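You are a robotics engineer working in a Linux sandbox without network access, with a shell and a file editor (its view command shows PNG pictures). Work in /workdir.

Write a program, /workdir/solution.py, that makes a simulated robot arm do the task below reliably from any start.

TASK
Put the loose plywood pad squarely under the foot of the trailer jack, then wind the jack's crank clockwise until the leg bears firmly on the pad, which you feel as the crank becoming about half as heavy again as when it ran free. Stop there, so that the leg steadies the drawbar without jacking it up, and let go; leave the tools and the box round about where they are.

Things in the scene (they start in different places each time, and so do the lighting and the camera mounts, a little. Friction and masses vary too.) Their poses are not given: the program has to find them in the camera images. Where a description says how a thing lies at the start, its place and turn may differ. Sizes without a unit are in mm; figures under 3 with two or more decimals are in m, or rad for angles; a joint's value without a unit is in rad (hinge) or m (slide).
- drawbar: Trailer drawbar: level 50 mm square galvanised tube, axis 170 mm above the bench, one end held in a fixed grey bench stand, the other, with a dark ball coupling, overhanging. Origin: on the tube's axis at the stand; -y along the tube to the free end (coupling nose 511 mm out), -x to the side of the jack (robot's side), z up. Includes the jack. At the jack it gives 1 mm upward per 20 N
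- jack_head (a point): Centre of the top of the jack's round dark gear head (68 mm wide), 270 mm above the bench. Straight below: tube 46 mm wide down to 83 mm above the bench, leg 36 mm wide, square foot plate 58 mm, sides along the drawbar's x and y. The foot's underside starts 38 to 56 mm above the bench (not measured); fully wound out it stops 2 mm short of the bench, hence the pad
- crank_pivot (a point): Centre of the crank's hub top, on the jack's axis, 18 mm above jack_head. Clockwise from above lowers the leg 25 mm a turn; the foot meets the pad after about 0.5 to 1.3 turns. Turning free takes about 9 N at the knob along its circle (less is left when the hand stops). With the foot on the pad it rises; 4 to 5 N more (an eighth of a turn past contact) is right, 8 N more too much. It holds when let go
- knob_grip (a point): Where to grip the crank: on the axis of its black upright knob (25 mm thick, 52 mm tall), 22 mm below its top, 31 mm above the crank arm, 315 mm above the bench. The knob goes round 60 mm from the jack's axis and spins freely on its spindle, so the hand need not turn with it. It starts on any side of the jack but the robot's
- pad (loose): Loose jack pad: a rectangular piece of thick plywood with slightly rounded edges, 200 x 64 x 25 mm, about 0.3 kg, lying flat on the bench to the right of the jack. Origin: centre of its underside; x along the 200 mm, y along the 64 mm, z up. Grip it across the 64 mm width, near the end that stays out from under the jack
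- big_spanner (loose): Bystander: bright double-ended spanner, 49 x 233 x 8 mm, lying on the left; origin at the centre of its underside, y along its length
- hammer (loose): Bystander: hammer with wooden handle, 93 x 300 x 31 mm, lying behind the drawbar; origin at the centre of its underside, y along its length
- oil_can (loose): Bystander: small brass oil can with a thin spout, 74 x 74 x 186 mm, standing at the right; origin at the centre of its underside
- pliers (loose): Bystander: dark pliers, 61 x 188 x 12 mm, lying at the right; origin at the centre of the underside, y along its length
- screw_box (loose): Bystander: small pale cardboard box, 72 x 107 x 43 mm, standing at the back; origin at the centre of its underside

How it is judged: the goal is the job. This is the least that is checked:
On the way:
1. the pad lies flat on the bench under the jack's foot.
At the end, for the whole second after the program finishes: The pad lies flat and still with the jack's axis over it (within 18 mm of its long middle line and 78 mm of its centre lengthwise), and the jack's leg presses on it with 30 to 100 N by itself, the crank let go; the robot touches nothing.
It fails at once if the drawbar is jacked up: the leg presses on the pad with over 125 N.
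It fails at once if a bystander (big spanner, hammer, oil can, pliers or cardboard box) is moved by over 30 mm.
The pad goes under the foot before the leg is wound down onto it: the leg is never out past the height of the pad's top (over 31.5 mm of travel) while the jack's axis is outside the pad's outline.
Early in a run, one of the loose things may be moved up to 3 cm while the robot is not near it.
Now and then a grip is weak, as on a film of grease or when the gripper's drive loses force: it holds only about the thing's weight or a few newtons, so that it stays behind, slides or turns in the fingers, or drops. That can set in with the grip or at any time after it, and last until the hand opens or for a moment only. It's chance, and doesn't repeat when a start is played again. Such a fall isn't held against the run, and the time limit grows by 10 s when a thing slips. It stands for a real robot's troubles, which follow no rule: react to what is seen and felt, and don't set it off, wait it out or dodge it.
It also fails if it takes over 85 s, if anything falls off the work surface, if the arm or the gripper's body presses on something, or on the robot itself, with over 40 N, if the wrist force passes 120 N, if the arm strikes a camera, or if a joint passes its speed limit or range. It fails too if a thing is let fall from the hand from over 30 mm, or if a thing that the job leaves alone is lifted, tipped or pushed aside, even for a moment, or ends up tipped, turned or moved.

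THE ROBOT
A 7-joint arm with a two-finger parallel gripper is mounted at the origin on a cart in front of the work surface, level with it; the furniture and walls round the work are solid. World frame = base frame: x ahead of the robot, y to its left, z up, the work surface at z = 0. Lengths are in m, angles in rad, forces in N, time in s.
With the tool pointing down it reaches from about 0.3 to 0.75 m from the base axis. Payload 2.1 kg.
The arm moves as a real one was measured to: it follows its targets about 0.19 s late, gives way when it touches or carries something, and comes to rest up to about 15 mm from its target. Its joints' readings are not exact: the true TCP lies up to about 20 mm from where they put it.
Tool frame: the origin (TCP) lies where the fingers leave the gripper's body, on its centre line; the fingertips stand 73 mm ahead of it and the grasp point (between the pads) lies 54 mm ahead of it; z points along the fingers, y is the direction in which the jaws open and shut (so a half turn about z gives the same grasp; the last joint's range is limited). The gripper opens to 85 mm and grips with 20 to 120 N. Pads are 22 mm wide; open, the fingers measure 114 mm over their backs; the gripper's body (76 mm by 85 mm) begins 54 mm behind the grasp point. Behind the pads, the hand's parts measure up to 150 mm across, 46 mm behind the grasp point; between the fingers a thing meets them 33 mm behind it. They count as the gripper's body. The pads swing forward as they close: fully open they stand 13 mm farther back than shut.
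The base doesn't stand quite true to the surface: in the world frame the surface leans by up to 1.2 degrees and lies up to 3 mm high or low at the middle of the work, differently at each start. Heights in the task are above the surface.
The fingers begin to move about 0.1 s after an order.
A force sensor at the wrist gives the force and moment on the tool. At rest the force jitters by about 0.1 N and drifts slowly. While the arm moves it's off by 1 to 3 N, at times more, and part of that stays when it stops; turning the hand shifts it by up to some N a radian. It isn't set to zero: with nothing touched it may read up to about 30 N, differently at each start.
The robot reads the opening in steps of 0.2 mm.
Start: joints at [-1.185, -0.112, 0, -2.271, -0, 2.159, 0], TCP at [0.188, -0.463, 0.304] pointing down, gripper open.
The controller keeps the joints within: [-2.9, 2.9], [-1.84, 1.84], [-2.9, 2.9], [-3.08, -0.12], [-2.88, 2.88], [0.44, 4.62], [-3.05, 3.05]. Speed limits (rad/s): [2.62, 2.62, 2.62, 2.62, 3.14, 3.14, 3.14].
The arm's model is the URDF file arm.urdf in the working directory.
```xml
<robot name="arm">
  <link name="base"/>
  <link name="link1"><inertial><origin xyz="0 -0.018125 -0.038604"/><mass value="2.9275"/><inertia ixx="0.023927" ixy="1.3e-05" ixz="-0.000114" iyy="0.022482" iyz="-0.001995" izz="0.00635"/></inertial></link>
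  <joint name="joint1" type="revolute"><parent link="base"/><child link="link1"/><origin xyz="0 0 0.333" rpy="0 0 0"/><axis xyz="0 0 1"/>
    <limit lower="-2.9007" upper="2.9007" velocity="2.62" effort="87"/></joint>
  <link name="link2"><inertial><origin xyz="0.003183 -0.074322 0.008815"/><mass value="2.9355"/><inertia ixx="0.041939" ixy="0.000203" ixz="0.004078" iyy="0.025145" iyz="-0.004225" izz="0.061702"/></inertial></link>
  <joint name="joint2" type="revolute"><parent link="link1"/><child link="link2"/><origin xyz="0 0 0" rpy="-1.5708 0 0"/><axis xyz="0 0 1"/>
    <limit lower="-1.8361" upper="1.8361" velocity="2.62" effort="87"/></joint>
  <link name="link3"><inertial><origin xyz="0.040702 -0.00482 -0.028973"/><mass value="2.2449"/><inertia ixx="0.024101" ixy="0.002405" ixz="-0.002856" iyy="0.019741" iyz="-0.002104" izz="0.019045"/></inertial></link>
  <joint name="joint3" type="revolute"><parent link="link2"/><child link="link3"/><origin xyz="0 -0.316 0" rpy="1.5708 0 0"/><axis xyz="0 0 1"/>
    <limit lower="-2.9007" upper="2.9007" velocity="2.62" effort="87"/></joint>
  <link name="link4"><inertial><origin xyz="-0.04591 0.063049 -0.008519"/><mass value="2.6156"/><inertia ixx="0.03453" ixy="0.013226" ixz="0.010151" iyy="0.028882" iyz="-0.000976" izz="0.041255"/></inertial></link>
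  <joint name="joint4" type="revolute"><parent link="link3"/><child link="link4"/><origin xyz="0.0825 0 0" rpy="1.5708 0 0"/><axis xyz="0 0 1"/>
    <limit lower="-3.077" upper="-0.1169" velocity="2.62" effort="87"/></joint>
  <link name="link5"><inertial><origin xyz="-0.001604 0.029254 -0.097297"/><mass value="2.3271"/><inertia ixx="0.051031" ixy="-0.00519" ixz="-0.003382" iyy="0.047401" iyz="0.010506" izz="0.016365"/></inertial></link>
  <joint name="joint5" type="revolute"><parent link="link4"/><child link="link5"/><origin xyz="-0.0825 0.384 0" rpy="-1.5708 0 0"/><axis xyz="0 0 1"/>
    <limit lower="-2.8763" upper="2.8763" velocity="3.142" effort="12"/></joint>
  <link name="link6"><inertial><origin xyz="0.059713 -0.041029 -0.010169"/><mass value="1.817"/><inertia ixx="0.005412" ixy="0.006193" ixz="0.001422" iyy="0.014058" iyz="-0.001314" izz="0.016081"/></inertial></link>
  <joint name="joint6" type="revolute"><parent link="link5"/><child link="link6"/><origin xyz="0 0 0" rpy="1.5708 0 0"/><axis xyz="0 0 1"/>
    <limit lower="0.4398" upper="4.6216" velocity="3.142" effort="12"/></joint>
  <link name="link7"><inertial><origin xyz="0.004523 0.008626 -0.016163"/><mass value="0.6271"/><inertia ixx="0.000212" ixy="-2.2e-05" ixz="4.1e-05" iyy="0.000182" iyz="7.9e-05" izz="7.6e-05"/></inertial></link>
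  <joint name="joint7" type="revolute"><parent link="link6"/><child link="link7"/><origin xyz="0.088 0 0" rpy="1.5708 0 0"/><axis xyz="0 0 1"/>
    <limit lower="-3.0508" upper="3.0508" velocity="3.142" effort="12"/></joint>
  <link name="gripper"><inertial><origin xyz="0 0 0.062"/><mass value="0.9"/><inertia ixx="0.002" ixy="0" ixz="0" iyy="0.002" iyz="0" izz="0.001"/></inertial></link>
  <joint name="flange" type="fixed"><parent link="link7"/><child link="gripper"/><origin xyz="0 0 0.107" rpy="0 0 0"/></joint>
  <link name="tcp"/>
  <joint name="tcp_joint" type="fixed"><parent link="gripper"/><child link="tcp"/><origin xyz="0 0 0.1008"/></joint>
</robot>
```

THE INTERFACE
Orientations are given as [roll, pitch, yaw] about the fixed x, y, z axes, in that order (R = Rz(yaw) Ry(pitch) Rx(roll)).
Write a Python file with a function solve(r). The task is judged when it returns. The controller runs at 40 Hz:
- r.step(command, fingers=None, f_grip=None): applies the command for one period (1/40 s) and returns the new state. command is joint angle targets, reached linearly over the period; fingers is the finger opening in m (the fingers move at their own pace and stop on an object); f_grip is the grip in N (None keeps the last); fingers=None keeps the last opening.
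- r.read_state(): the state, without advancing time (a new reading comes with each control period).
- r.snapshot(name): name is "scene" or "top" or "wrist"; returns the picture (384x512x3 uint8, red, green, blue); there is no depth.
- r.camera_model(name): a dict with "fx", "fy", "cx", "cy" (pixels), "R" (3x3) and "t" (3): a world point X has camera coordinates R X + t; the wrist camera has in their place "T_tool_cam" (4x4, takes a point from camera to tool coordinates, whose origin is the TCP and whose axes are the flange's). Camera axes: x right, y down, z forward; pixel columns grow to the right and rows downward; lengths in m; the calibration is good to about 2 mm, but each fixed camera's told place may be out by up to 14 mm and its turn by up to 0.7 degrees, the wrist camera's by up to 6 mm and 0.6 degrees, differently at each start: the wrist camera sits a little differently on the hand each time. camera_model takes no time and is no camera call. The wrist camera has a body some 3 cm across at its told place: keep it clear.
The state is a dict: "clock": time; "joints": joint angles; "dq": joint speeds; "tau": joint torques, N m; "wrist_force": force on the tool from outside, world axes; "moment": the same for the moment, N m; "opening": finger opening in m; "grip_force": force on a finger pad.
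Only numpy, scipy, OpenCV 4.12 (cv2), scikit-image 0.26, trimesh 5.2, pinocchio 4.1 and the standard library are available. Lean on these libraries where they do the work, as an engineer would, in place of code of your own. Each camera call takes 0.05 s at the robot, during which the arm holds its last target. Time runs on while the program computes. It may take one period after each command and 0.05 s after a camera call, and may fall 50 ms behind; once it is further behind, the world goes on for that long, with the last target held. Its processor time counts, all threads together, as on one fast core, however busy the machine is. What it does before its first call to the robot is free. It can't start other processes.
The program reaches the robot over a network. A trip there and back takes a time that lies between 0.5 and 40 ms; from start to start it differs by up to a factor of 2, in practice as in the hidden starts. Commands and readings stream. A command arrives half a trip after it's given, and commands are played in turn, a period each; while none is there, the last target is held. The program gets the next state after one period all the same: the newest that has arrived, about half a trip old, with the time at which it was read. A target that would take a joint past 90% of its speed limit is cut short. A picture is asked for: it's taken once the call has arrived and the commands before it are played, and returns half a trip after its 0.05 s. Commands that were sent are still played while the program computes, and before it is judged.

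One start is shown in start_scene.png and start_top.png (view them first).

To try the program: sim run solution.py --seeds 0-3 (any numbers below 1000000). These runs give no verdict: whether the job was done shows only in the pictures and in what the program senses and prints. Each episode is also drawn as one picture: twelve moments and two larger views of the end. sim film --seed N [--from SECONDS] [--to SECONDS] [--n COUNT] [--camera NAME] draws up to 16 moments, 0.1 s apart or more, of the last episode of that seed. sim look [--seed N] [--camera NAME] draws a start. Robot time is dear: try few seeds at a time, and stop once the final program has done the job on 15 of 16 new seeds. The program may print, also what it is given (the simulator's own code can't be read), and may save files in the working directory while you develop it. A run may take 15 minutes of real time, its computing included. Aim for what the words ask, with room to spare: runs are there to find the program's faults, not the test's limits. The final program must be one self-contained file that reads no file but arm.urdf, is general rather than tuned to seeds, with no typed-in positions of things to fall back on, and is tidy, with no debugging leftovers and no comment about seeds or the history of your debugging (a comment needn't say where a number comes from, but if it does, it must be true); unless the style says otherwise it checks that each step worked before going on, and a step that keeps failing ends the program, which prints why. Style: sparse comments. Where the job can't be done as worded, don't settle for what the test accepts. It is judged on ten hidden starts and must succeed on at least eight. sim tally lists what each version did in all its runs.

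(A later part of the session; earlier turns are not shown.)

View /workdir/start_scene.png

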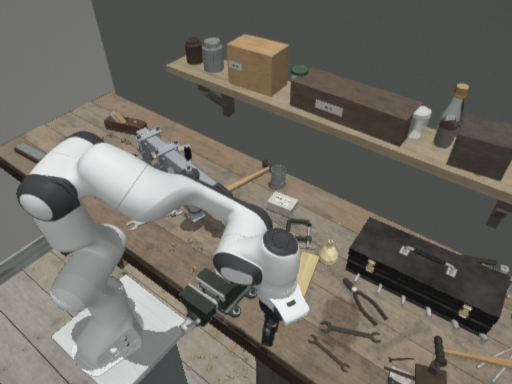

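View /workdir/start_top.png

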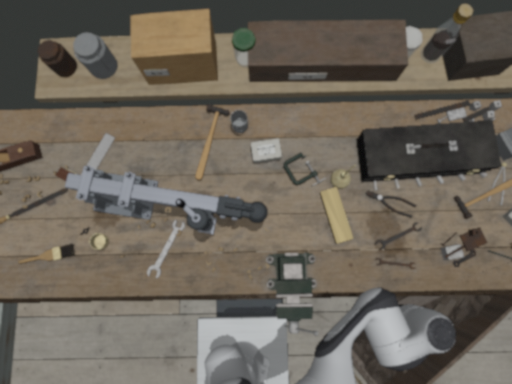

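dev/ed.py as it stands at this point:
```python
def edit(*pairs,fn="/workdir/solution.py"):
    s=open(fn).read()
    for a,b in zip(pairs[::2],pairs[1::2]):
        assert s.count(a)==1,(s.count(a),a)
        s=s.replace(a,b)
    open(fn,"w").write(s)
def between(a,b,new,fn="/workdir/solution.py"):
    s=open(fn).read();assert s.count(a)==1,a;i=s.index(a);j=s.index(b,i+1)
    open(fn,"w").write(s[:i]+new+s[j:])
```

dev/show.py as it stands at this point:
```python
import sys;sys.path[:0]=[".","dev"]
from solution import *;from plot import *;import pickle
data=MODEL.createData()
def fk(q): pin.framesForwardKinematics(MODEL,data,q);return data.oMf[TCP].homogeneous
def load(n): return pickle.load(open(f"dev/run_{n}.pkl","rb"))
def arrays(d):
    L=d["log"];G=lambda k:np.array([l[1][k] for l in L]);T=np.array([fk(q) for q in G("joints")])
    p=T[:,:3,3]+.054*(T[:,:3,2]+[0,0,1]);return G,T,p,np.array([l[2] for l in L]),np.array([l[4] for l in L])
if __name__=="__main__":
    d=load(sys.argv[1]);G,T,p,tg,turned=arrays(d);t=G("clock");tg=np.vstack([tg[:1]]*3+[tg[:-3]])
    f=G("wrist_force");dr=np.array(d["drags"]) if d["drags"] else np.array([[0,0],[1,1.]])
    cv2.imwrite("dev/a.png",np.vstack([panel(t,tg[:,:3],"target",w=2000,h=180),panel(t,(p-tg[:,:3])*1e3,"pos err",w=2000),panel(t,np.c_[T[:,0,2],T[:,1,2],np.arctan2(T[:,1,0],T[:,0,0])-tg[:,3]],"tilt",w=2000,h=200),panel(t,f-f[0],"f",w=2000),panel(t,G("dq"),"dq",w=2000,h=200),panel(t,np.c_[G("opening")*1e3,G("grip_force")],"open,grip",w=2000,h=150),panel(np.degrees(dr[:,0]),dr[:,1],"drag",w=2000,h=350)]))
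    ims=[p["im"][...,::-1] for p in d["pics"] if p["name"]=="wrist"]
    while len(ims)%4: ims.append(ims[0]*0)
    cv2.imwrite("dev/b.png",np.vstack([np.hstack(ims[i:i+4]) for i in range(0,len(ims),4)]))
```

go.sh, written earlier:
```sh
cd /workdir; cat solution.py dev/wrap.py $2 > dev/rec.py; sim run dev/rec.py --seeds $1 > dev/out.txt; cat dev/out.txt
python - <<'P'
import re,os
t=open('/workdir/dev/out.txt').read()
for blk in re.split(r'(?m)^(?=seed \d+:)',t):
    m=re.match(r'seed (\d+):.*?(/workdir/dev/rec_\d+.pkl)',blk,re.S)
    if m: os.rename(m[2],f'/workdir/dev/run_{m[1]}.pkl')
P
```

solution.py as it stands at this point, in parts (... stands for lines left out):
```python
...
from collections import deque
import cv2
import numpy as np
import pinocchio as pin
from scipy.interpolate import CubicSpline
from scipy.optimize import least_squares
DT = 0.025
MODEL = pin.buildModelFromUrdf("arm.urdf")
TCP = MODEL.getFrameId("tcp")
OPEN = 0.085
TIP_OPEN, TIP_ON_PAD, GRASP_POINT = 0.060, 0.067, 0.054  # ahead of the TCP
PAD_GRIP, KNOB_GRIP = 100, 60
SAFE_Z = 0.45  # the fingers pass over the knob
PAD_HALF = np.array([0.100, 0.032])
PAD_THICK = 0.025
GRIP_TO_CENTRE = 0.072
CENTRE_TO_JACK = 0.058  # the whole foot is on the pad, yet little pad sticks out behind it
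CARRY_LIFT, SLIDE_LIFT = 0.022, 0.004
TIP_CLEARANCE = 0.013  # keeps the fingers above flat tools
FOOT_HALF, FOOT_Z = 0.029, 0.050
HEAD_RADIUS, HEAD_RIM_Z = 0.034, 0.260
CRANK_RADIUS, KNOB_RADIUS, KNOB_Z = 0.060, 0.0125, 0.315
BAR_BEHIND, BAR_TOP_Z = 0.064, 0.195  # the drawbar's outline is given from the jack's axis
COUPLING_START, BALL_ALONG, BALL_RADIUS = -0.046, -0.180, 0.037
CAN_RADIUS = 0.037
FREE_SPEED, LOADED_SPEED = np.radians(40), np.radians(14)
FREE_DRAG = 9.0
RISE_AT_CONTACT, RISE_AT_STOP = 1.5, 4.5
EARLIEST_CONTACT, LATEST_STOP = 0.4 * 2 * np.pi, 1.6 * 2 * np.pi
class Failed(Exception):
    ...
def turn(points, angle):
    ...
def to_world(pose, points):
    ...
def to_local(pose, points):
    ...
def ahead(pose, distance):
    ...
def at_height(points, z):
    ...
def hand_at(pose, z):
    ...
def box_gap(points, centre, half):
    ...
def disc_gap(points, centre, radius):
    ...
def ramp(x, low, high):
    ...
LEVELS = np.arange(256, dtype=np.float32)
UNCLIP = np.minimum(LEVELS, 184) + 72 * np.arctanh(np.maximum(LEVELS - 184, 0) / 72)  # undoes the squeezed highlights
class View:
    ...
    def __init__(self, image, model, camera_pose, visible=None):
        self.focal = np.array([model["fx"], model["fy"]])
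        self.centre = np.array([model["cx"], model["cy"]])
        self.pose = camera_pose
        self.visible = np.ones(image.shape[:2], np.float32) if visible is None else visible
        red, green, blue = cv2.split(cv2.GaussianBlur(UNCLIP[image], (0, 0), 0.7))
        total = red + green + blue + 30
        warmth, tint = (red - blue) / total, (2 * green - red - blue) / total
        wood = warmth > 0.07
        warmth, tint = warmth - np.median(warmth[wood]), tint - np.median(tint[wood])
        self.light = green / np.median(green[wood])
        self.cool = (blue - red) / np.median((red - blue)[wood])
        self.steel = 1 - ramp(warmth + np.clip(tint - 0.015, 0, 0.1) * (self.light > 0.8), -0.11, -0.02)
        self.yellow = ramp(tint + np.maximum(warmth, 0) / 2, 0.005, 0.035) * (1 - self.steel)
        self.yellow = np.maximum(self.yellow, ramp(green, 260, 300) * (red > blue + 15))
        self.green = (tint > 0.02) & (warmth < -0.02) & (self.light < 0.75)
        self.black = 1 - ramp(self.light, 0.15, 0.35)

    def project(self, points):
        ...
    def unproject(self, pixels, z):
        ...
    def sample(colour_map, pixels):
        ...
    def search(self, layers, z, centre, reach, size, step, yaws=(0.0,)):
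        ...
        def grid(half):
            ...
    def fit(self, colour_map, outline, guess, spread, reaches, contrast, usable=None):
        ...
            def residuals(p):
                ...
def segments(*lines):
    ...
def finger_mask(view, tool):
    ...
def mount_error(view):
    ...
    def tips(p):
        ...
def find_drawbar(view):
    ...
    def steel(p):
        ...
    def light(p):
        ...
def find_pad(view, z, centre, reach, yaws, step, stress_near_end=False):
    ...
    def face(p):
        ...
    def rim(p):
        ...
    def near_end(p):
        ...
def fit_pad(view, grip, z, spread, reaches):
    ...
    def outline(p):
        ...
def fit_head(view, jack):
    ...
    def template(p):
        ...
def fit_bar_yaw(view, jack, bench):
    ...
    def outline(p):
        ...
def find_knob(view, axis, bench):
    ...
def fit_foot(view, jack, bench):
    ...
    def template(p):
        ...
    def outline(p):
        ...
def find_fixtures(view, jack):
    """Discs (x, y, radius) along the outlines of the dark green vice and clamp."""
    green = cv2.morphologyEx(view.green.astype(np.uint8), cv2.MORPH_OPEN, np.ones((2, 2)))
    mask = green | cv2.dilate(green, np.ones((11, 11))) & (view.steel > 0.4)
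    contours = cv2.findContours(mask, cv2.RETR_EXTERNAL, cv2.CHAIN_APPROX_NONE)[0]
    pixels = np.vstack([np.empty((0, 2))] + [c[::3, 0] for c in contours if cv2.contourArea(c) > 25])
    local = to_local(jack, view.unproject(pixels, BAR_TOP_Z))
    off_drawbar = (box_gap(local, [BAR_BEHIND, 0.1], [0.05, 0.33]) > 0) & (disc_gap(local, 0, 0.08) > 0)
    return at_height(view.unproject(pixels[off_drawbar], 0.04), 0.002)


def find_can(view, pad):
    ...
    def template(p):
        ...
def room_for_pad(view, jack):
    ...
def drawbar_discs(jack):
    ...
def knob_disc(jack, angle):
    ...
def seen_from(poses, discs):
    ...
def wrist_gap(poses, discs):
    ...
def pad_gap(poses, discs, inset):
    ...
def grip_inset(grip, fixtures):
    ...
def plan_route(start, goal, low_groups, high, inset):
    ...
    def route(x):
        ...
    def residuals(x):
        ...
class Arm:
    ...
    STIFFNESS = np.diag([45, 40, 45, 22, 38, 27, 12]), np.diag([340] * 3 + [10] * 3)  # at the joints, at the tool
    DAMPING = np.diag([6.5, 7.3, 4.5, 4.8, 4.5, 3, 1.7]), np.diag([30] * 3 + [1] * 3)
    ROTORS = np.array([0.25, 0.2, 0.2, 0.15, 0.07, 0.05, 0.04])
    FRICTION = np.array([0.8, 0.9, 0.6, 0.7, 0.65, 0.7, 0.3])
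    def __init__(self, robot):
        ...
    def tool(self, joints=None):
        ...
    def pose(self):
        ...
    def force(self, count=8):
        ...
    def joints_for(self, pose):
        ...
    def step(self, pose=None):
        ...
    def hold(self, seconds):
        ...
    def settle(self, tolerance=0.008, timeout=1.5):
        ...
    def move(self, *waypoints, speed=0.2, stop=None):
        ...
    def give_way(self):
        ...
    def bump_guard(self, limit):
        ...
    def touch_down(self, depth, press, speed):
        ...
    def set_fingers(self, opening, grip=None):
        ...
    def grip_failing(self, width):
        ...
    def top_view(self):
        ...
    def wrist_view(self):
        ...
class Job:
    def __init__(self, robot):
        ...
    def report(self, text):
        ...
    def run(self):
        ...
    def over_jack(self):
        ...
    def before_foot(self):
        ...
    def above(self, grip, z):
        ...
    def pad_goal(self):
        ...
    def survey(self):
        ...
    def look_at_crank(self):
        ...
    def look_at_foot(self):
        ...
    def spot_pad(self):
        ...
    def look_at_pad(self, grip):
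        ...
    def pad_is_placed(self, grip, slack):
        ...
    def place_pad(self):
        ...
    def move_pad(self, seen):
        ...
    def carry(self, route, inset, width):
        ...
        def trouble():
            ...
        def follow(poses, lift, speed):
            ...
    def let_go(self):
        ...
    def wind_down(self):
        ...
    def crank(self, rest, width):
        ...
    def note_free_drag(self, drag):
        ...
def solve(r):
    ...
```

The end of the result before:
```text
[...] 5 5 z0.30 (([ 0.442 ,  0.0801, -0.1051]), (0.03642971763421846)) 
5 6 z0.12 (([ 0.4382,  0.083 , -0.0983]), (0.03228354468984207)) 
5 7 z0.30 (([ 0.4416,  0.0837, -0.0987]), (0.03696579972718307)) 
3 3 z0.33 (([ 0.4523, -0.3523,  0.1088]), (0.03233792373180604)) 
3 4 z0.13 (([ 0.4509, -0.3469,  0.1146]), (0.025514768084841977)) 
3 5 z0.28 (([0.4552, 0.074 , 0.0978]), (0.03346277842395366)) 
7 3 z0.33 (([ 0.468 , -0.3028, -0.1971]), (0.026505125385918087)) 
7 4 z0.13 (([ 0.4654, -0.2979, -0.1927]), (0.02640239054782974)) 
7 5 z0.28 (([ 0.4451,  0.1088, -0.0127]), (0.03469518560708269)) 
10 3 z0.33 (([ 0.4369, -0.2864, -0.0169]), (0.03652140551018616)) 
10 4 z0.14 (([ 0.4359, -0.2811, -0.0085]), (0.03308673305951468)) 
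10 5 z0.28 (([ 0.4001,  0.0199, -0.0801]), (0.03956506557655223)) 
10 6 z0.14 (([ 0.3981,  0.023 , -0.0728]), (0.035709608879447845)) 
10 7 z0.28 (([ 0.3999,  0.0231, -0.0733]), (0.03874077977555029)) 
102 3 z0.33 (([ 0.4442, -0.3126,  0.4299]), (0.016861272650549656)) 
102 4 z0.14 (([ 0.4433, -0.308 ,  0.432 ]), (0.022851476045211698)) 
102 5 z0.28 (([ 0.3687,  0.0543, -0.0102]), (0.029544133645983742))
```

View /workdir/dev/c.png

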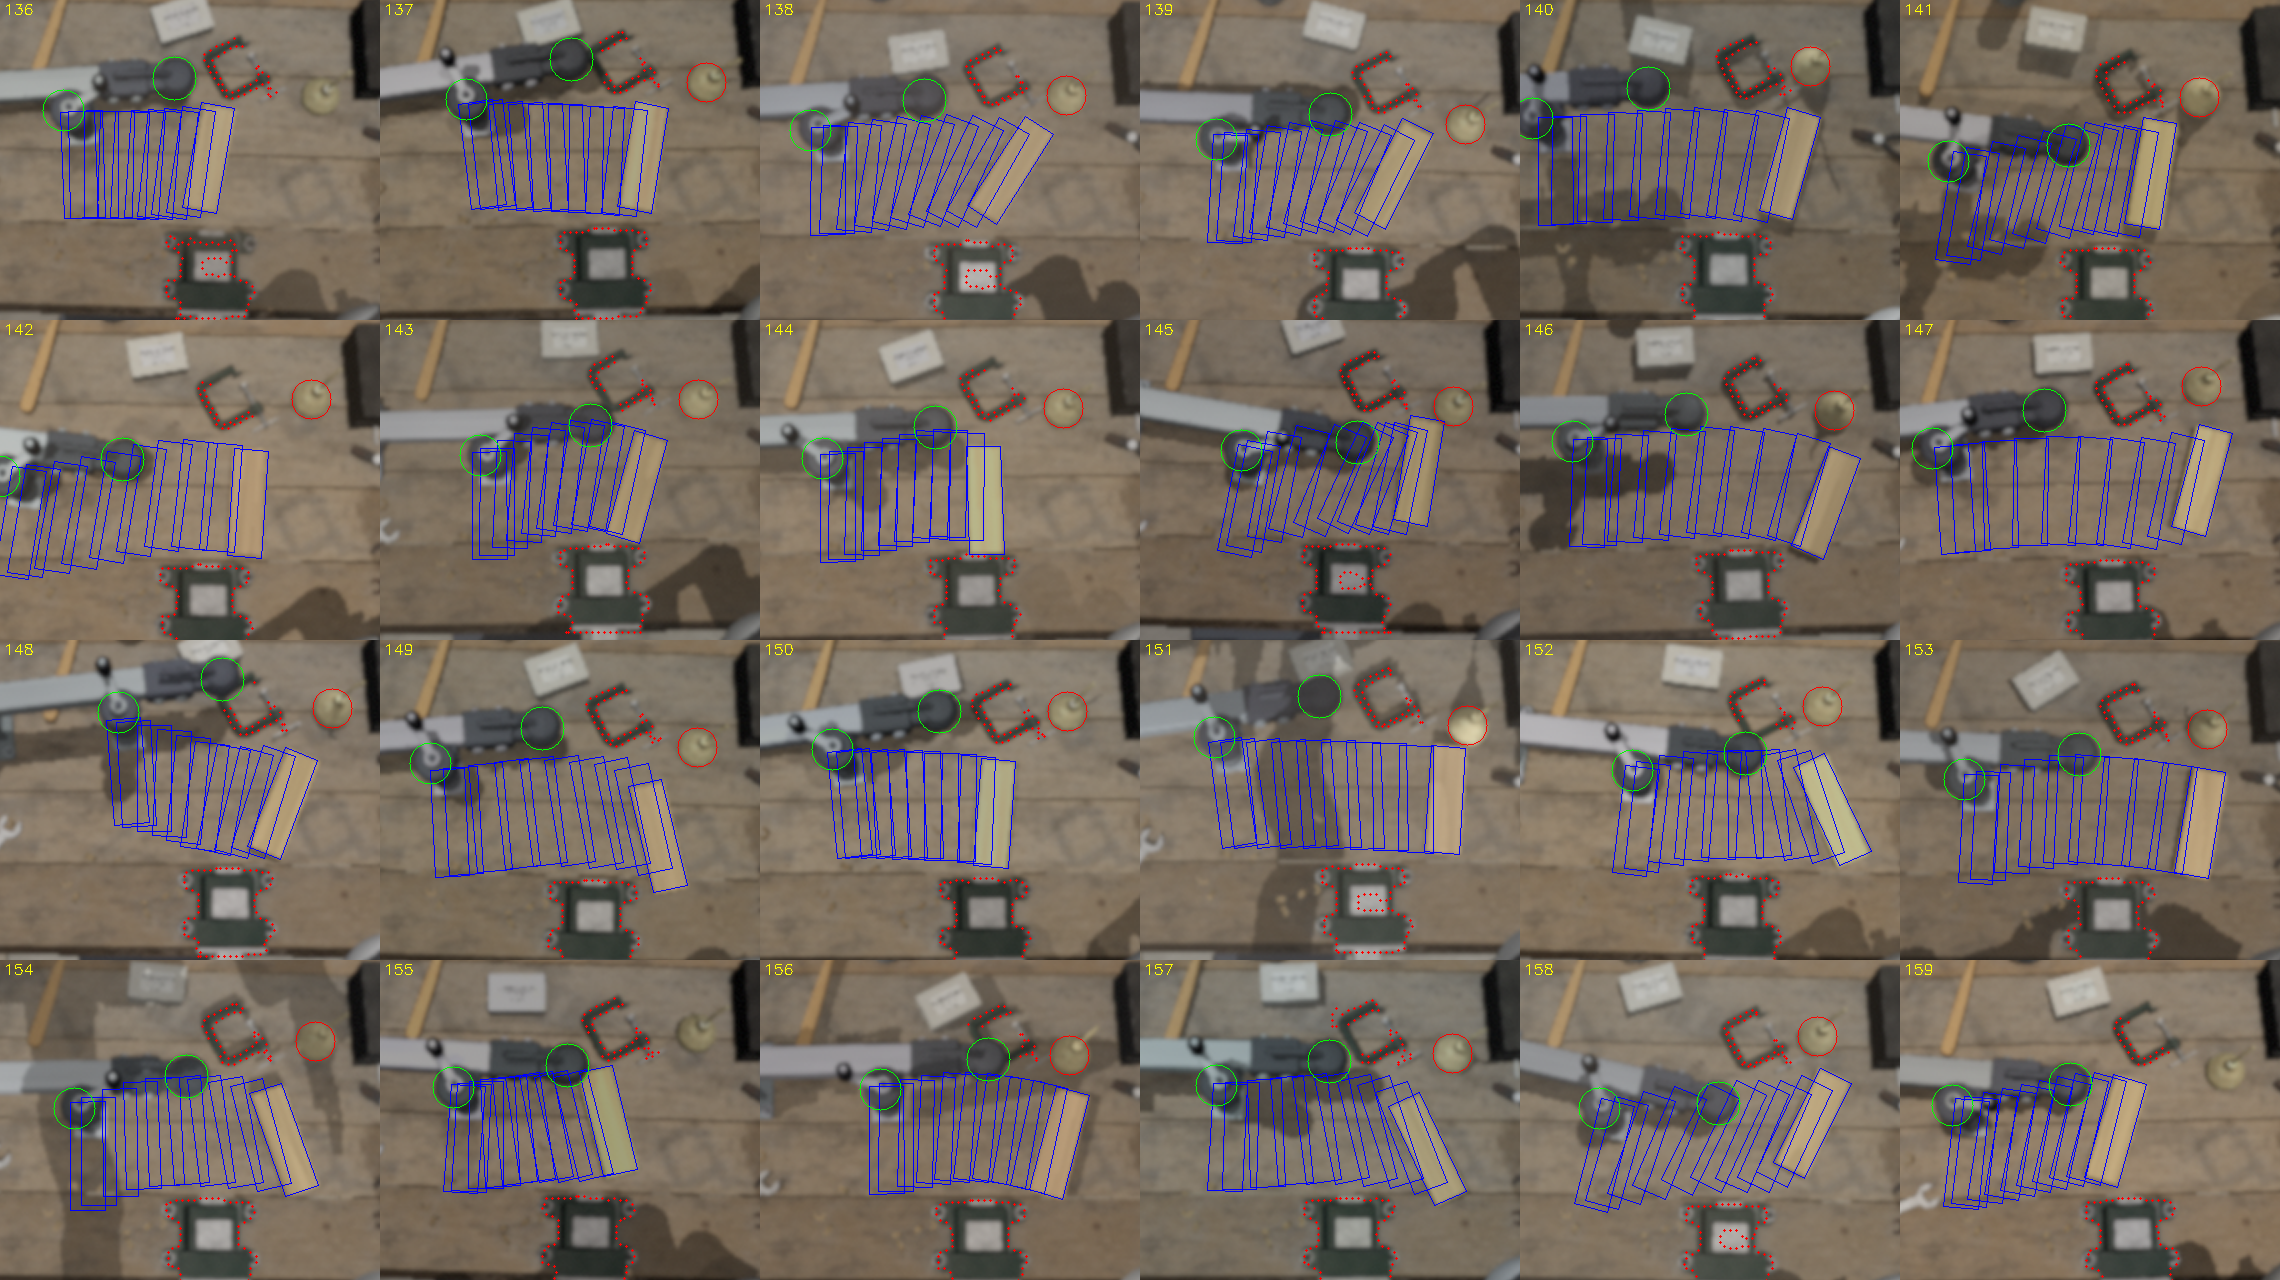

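```bash
cd /workdir; python - <<'E'
import sys;sys.path.insert(0,"dev")
from ed import *
edit("(tint > 0.02) & (warmth < -0.02)","(tint > 0.015) & (warmth < -0.02)","np.ones((11, 11))","np.ones((13, 13))")
E
OMP_NUM_THREADS=1 python dev/t_top.py > dev/top2.txt; diff <(cut -c1-125 dev/top.txt | sed 's/ t .*//') <(cut -c1-125 dev/top2.txt| sed 's/ t .*//') | grep -c '^>'; grep -E " 136 |inset 0.0[1-9]|route [0-9.]+ -" dev/top2.txt; bash dev/go.sh 105,110,145; python dev/lift.py 105 110 145
```

View /workdir/dev/a.png

```text
71
inset 0.000 room 0.0 9 [0.568 0.046 0.2  ] [ 0.522 -0.216  0.   ] [[ 0.67 -0.37]] pick 0.151 -0.003 route 0.025 -0.003 0.092 t 0.11 0.02 0.14
inset 0.025 room 0.0 110 [ 0.556  0.112 -0.075] [ 0.45 -0.3   0.2 ] [[ 0.63 -0.39]] pick 0.217 0.013 route 0.025 0.013 0.077 t 0.12 0.02 0.18
inset 0.000 room 0.0 121 [0.565 0.086 0.075] [ 0.531 -0.256 -0.2  ] [[ 0.64 -0.35]] pick 0.132 -0.001 route 0.025 -0.001 0.008 t 0.11 0.02 0.13
inset 0.000 room 0.0 136 [0.565 0.053 0.037] [ 0.516 -0.19  -0.2  ] [] pick 0.110 0.013 route 0.025 0.013 1.000 t 0.11 0.02 0.10
inset 0.015 room 0.0 149 [0.557 0.09  0.05 ] [ 0.455 -0.298  0.2  ] [[ 0.62 -0.38]] pick 0.232 0.010 route 0.025 0.010 0.055 t 0.11 0.02 0.15
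seed 105: ran (43.83 s, 0.34 s of it while the program computed)
  peaks (forces smoothed over 0.04 s; joint_speed as a share of its limit): {'wrist_N': 21.11, 'joint_speed': 0.68}
  printed:
      7.0 s  jack found at [0.549 0.169 0.023]
     23.7 s  the jack's axis is 56 mm along the pad and -2.1 mm across it, 7.1 degrees off square
     40.6 s  stopped after 1.03 turns: the crank's drag rose from 9.1 N to 13.9 N
     42.4 s  done
    /workdir/dev/rec_1799226489174774168.pkl
seed 110: ran (45.31 s, 0.49 s of it while the program computed)
  peaks (forces smoothed over 0.04 s; joint_speed as a share of its limit): {'wrist_N': 20.85, 'joint_speed': 0.63}
  printed:
      7.7 s  jack found at [ 0.561  0.103 -0.006]
     26.6 s  the jack's axis is 51 mm along the pad and -1.4 mm across it, -0.0 degrees off square
     42.0 s  stopped after 0.78 turns: the crank's drag rose from 9.2 N to 14.1 N
     43.8 s  done
    /workdir/dev/rec_1799226488337465829.pkl
seed 145: ran (41.5 s, 0.57 s of it while the program computed)
  peaks (forces smoothed over 0.04 s; joint_speed as a share of its limit): {'wrist_N': 15.91, 'joint_speed': 0.54}
  printed:
      6.2 s  jack found at [ 0.526 -0.001 -0.135]
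     23.6 s  the jack's axis is 58 mm along the pad and -1.0 mm across it, 0.4 degrees off square
     38.3 s  stopped after 0.74 turns: the crank's drag rose from 9.2 N to 14.0 N
     40.1 s  done
    /workdir/dev/rec_1799226483603928033.pkl
seed 105 drawn, picture: /workdir/pics/film_24_105.png
seed 110 drawn, picture: /workdir/pics/film_24_110.png
seed 145 drawn, picture: /workdir/pics/film_24_145.png
3 run
105 nose lift 3.3 mm -> leg 41 N
110 nose lift 3.1 mm -> leg 39 N
145 nose lift 3.4 mm -> leg 43 N
```

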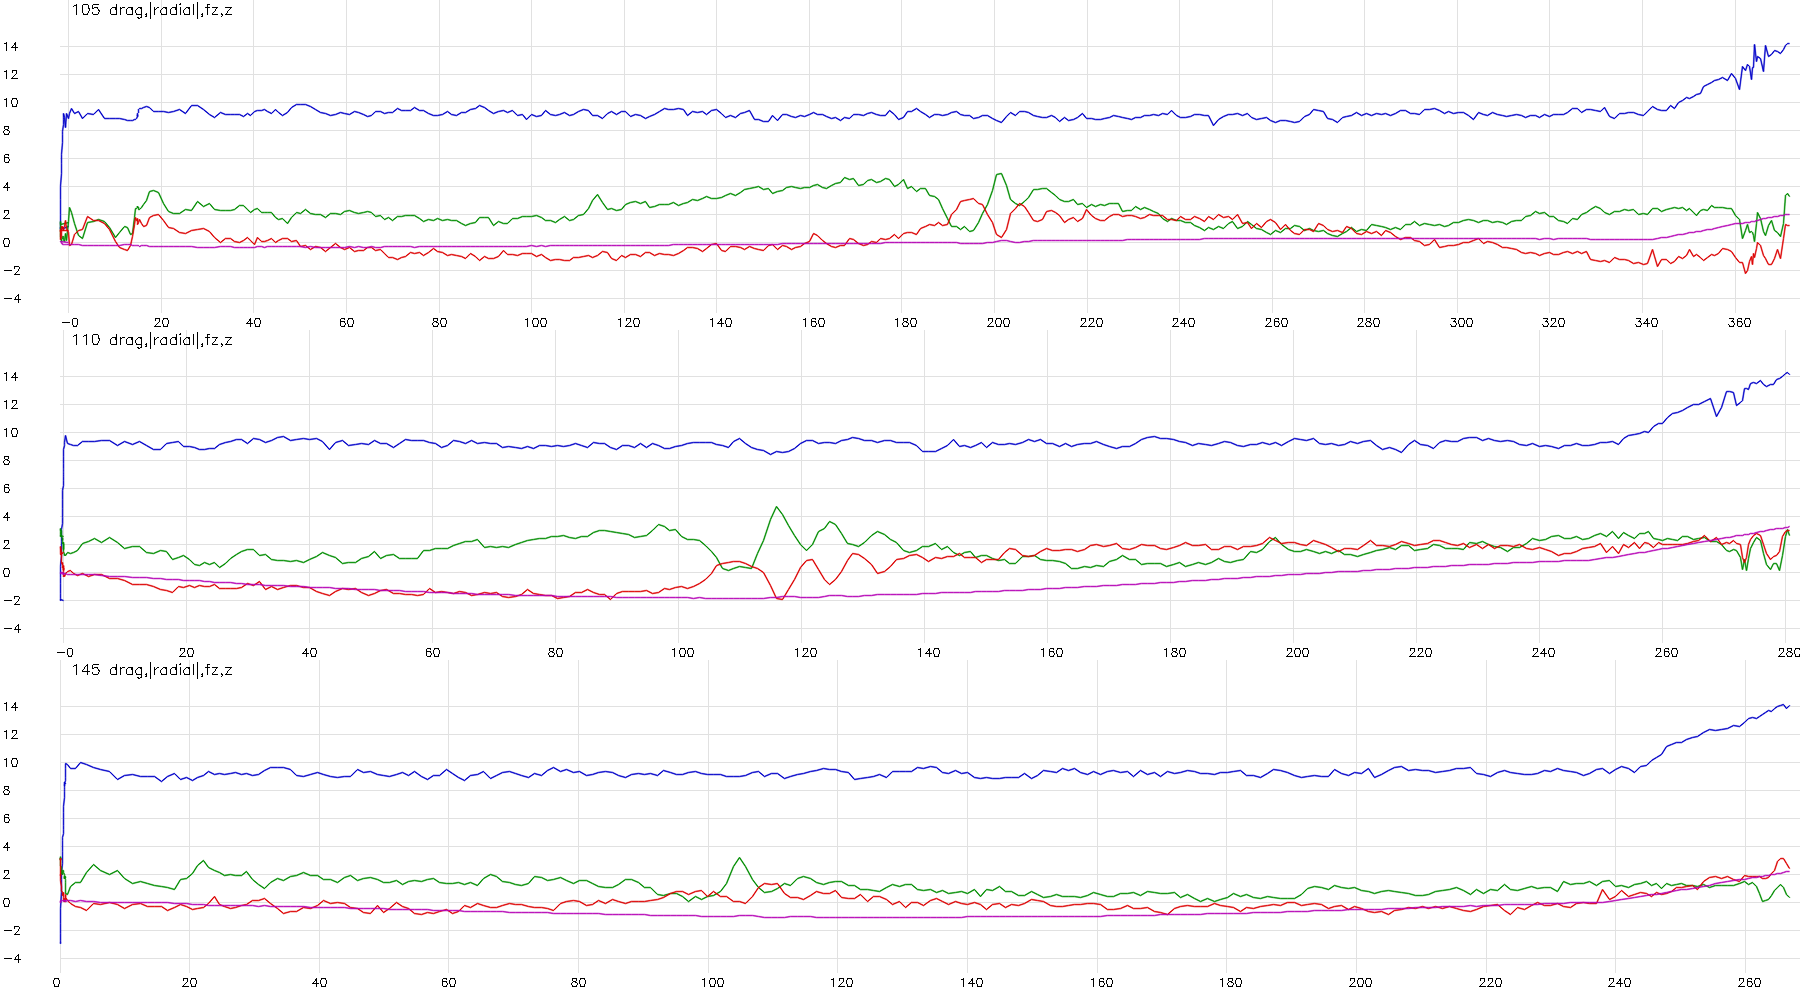

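```bash
cd /workdir; cat > dev/zoom.py <<'E'
import sys;sys.path[:0]=[".","dev"]
from show import *
ps=[]
for n in sys.argv[1:]:
    d=load(n);G,T,p,tg,tu=arrays(d);t=G("clock");f=G("wrist_force");k=np.flatnonzero(np.diff(tu)!=0);c=d["jack"][:2]
    a=np.unwrap(np.arctan2(*(p[:,:2]-c).T[::-1]));aim=np.unwrap(np.arctan2(*(tg[:,:2]-c).T[::-1]));dr=turn((f-d["rest"])[:,:2],-a)[:,1];row=[]
    for s in(slice(k[0]-15,k[0]+80),slice(k[-1]-60,k[-1]+35)):
        ref=a[k[-1]] if s.start>k[0] else a[k[0]];aim2=aim+2*np.pi*np.round((a-aim)/2/np.pi)
        row.append(panel(t[s],np.c_[dr[s],np.degrees(ref-a[s])/2,np.degrees(ref-aim2[s])/2,G("opening")[s]*100],n+" drag, angle/2, aim/2, opening",w=600,h=420,ylim=(-12,18)))
    s=t<t[k[0]]-3;row.append(panel(t[s],np.c_[f[s]-f[0],tg[s,2]*30],"force, z",w=900,h=420,ylim=(-8,16)));ps.append(np.hstack(row))
cv2.imwrite("dev/a.png",np.vstack(ps))
E
python dev/zoom.py 105 110 145
```

View /workdir/dev/a.png

View /workdir/pics/film_24_105.png

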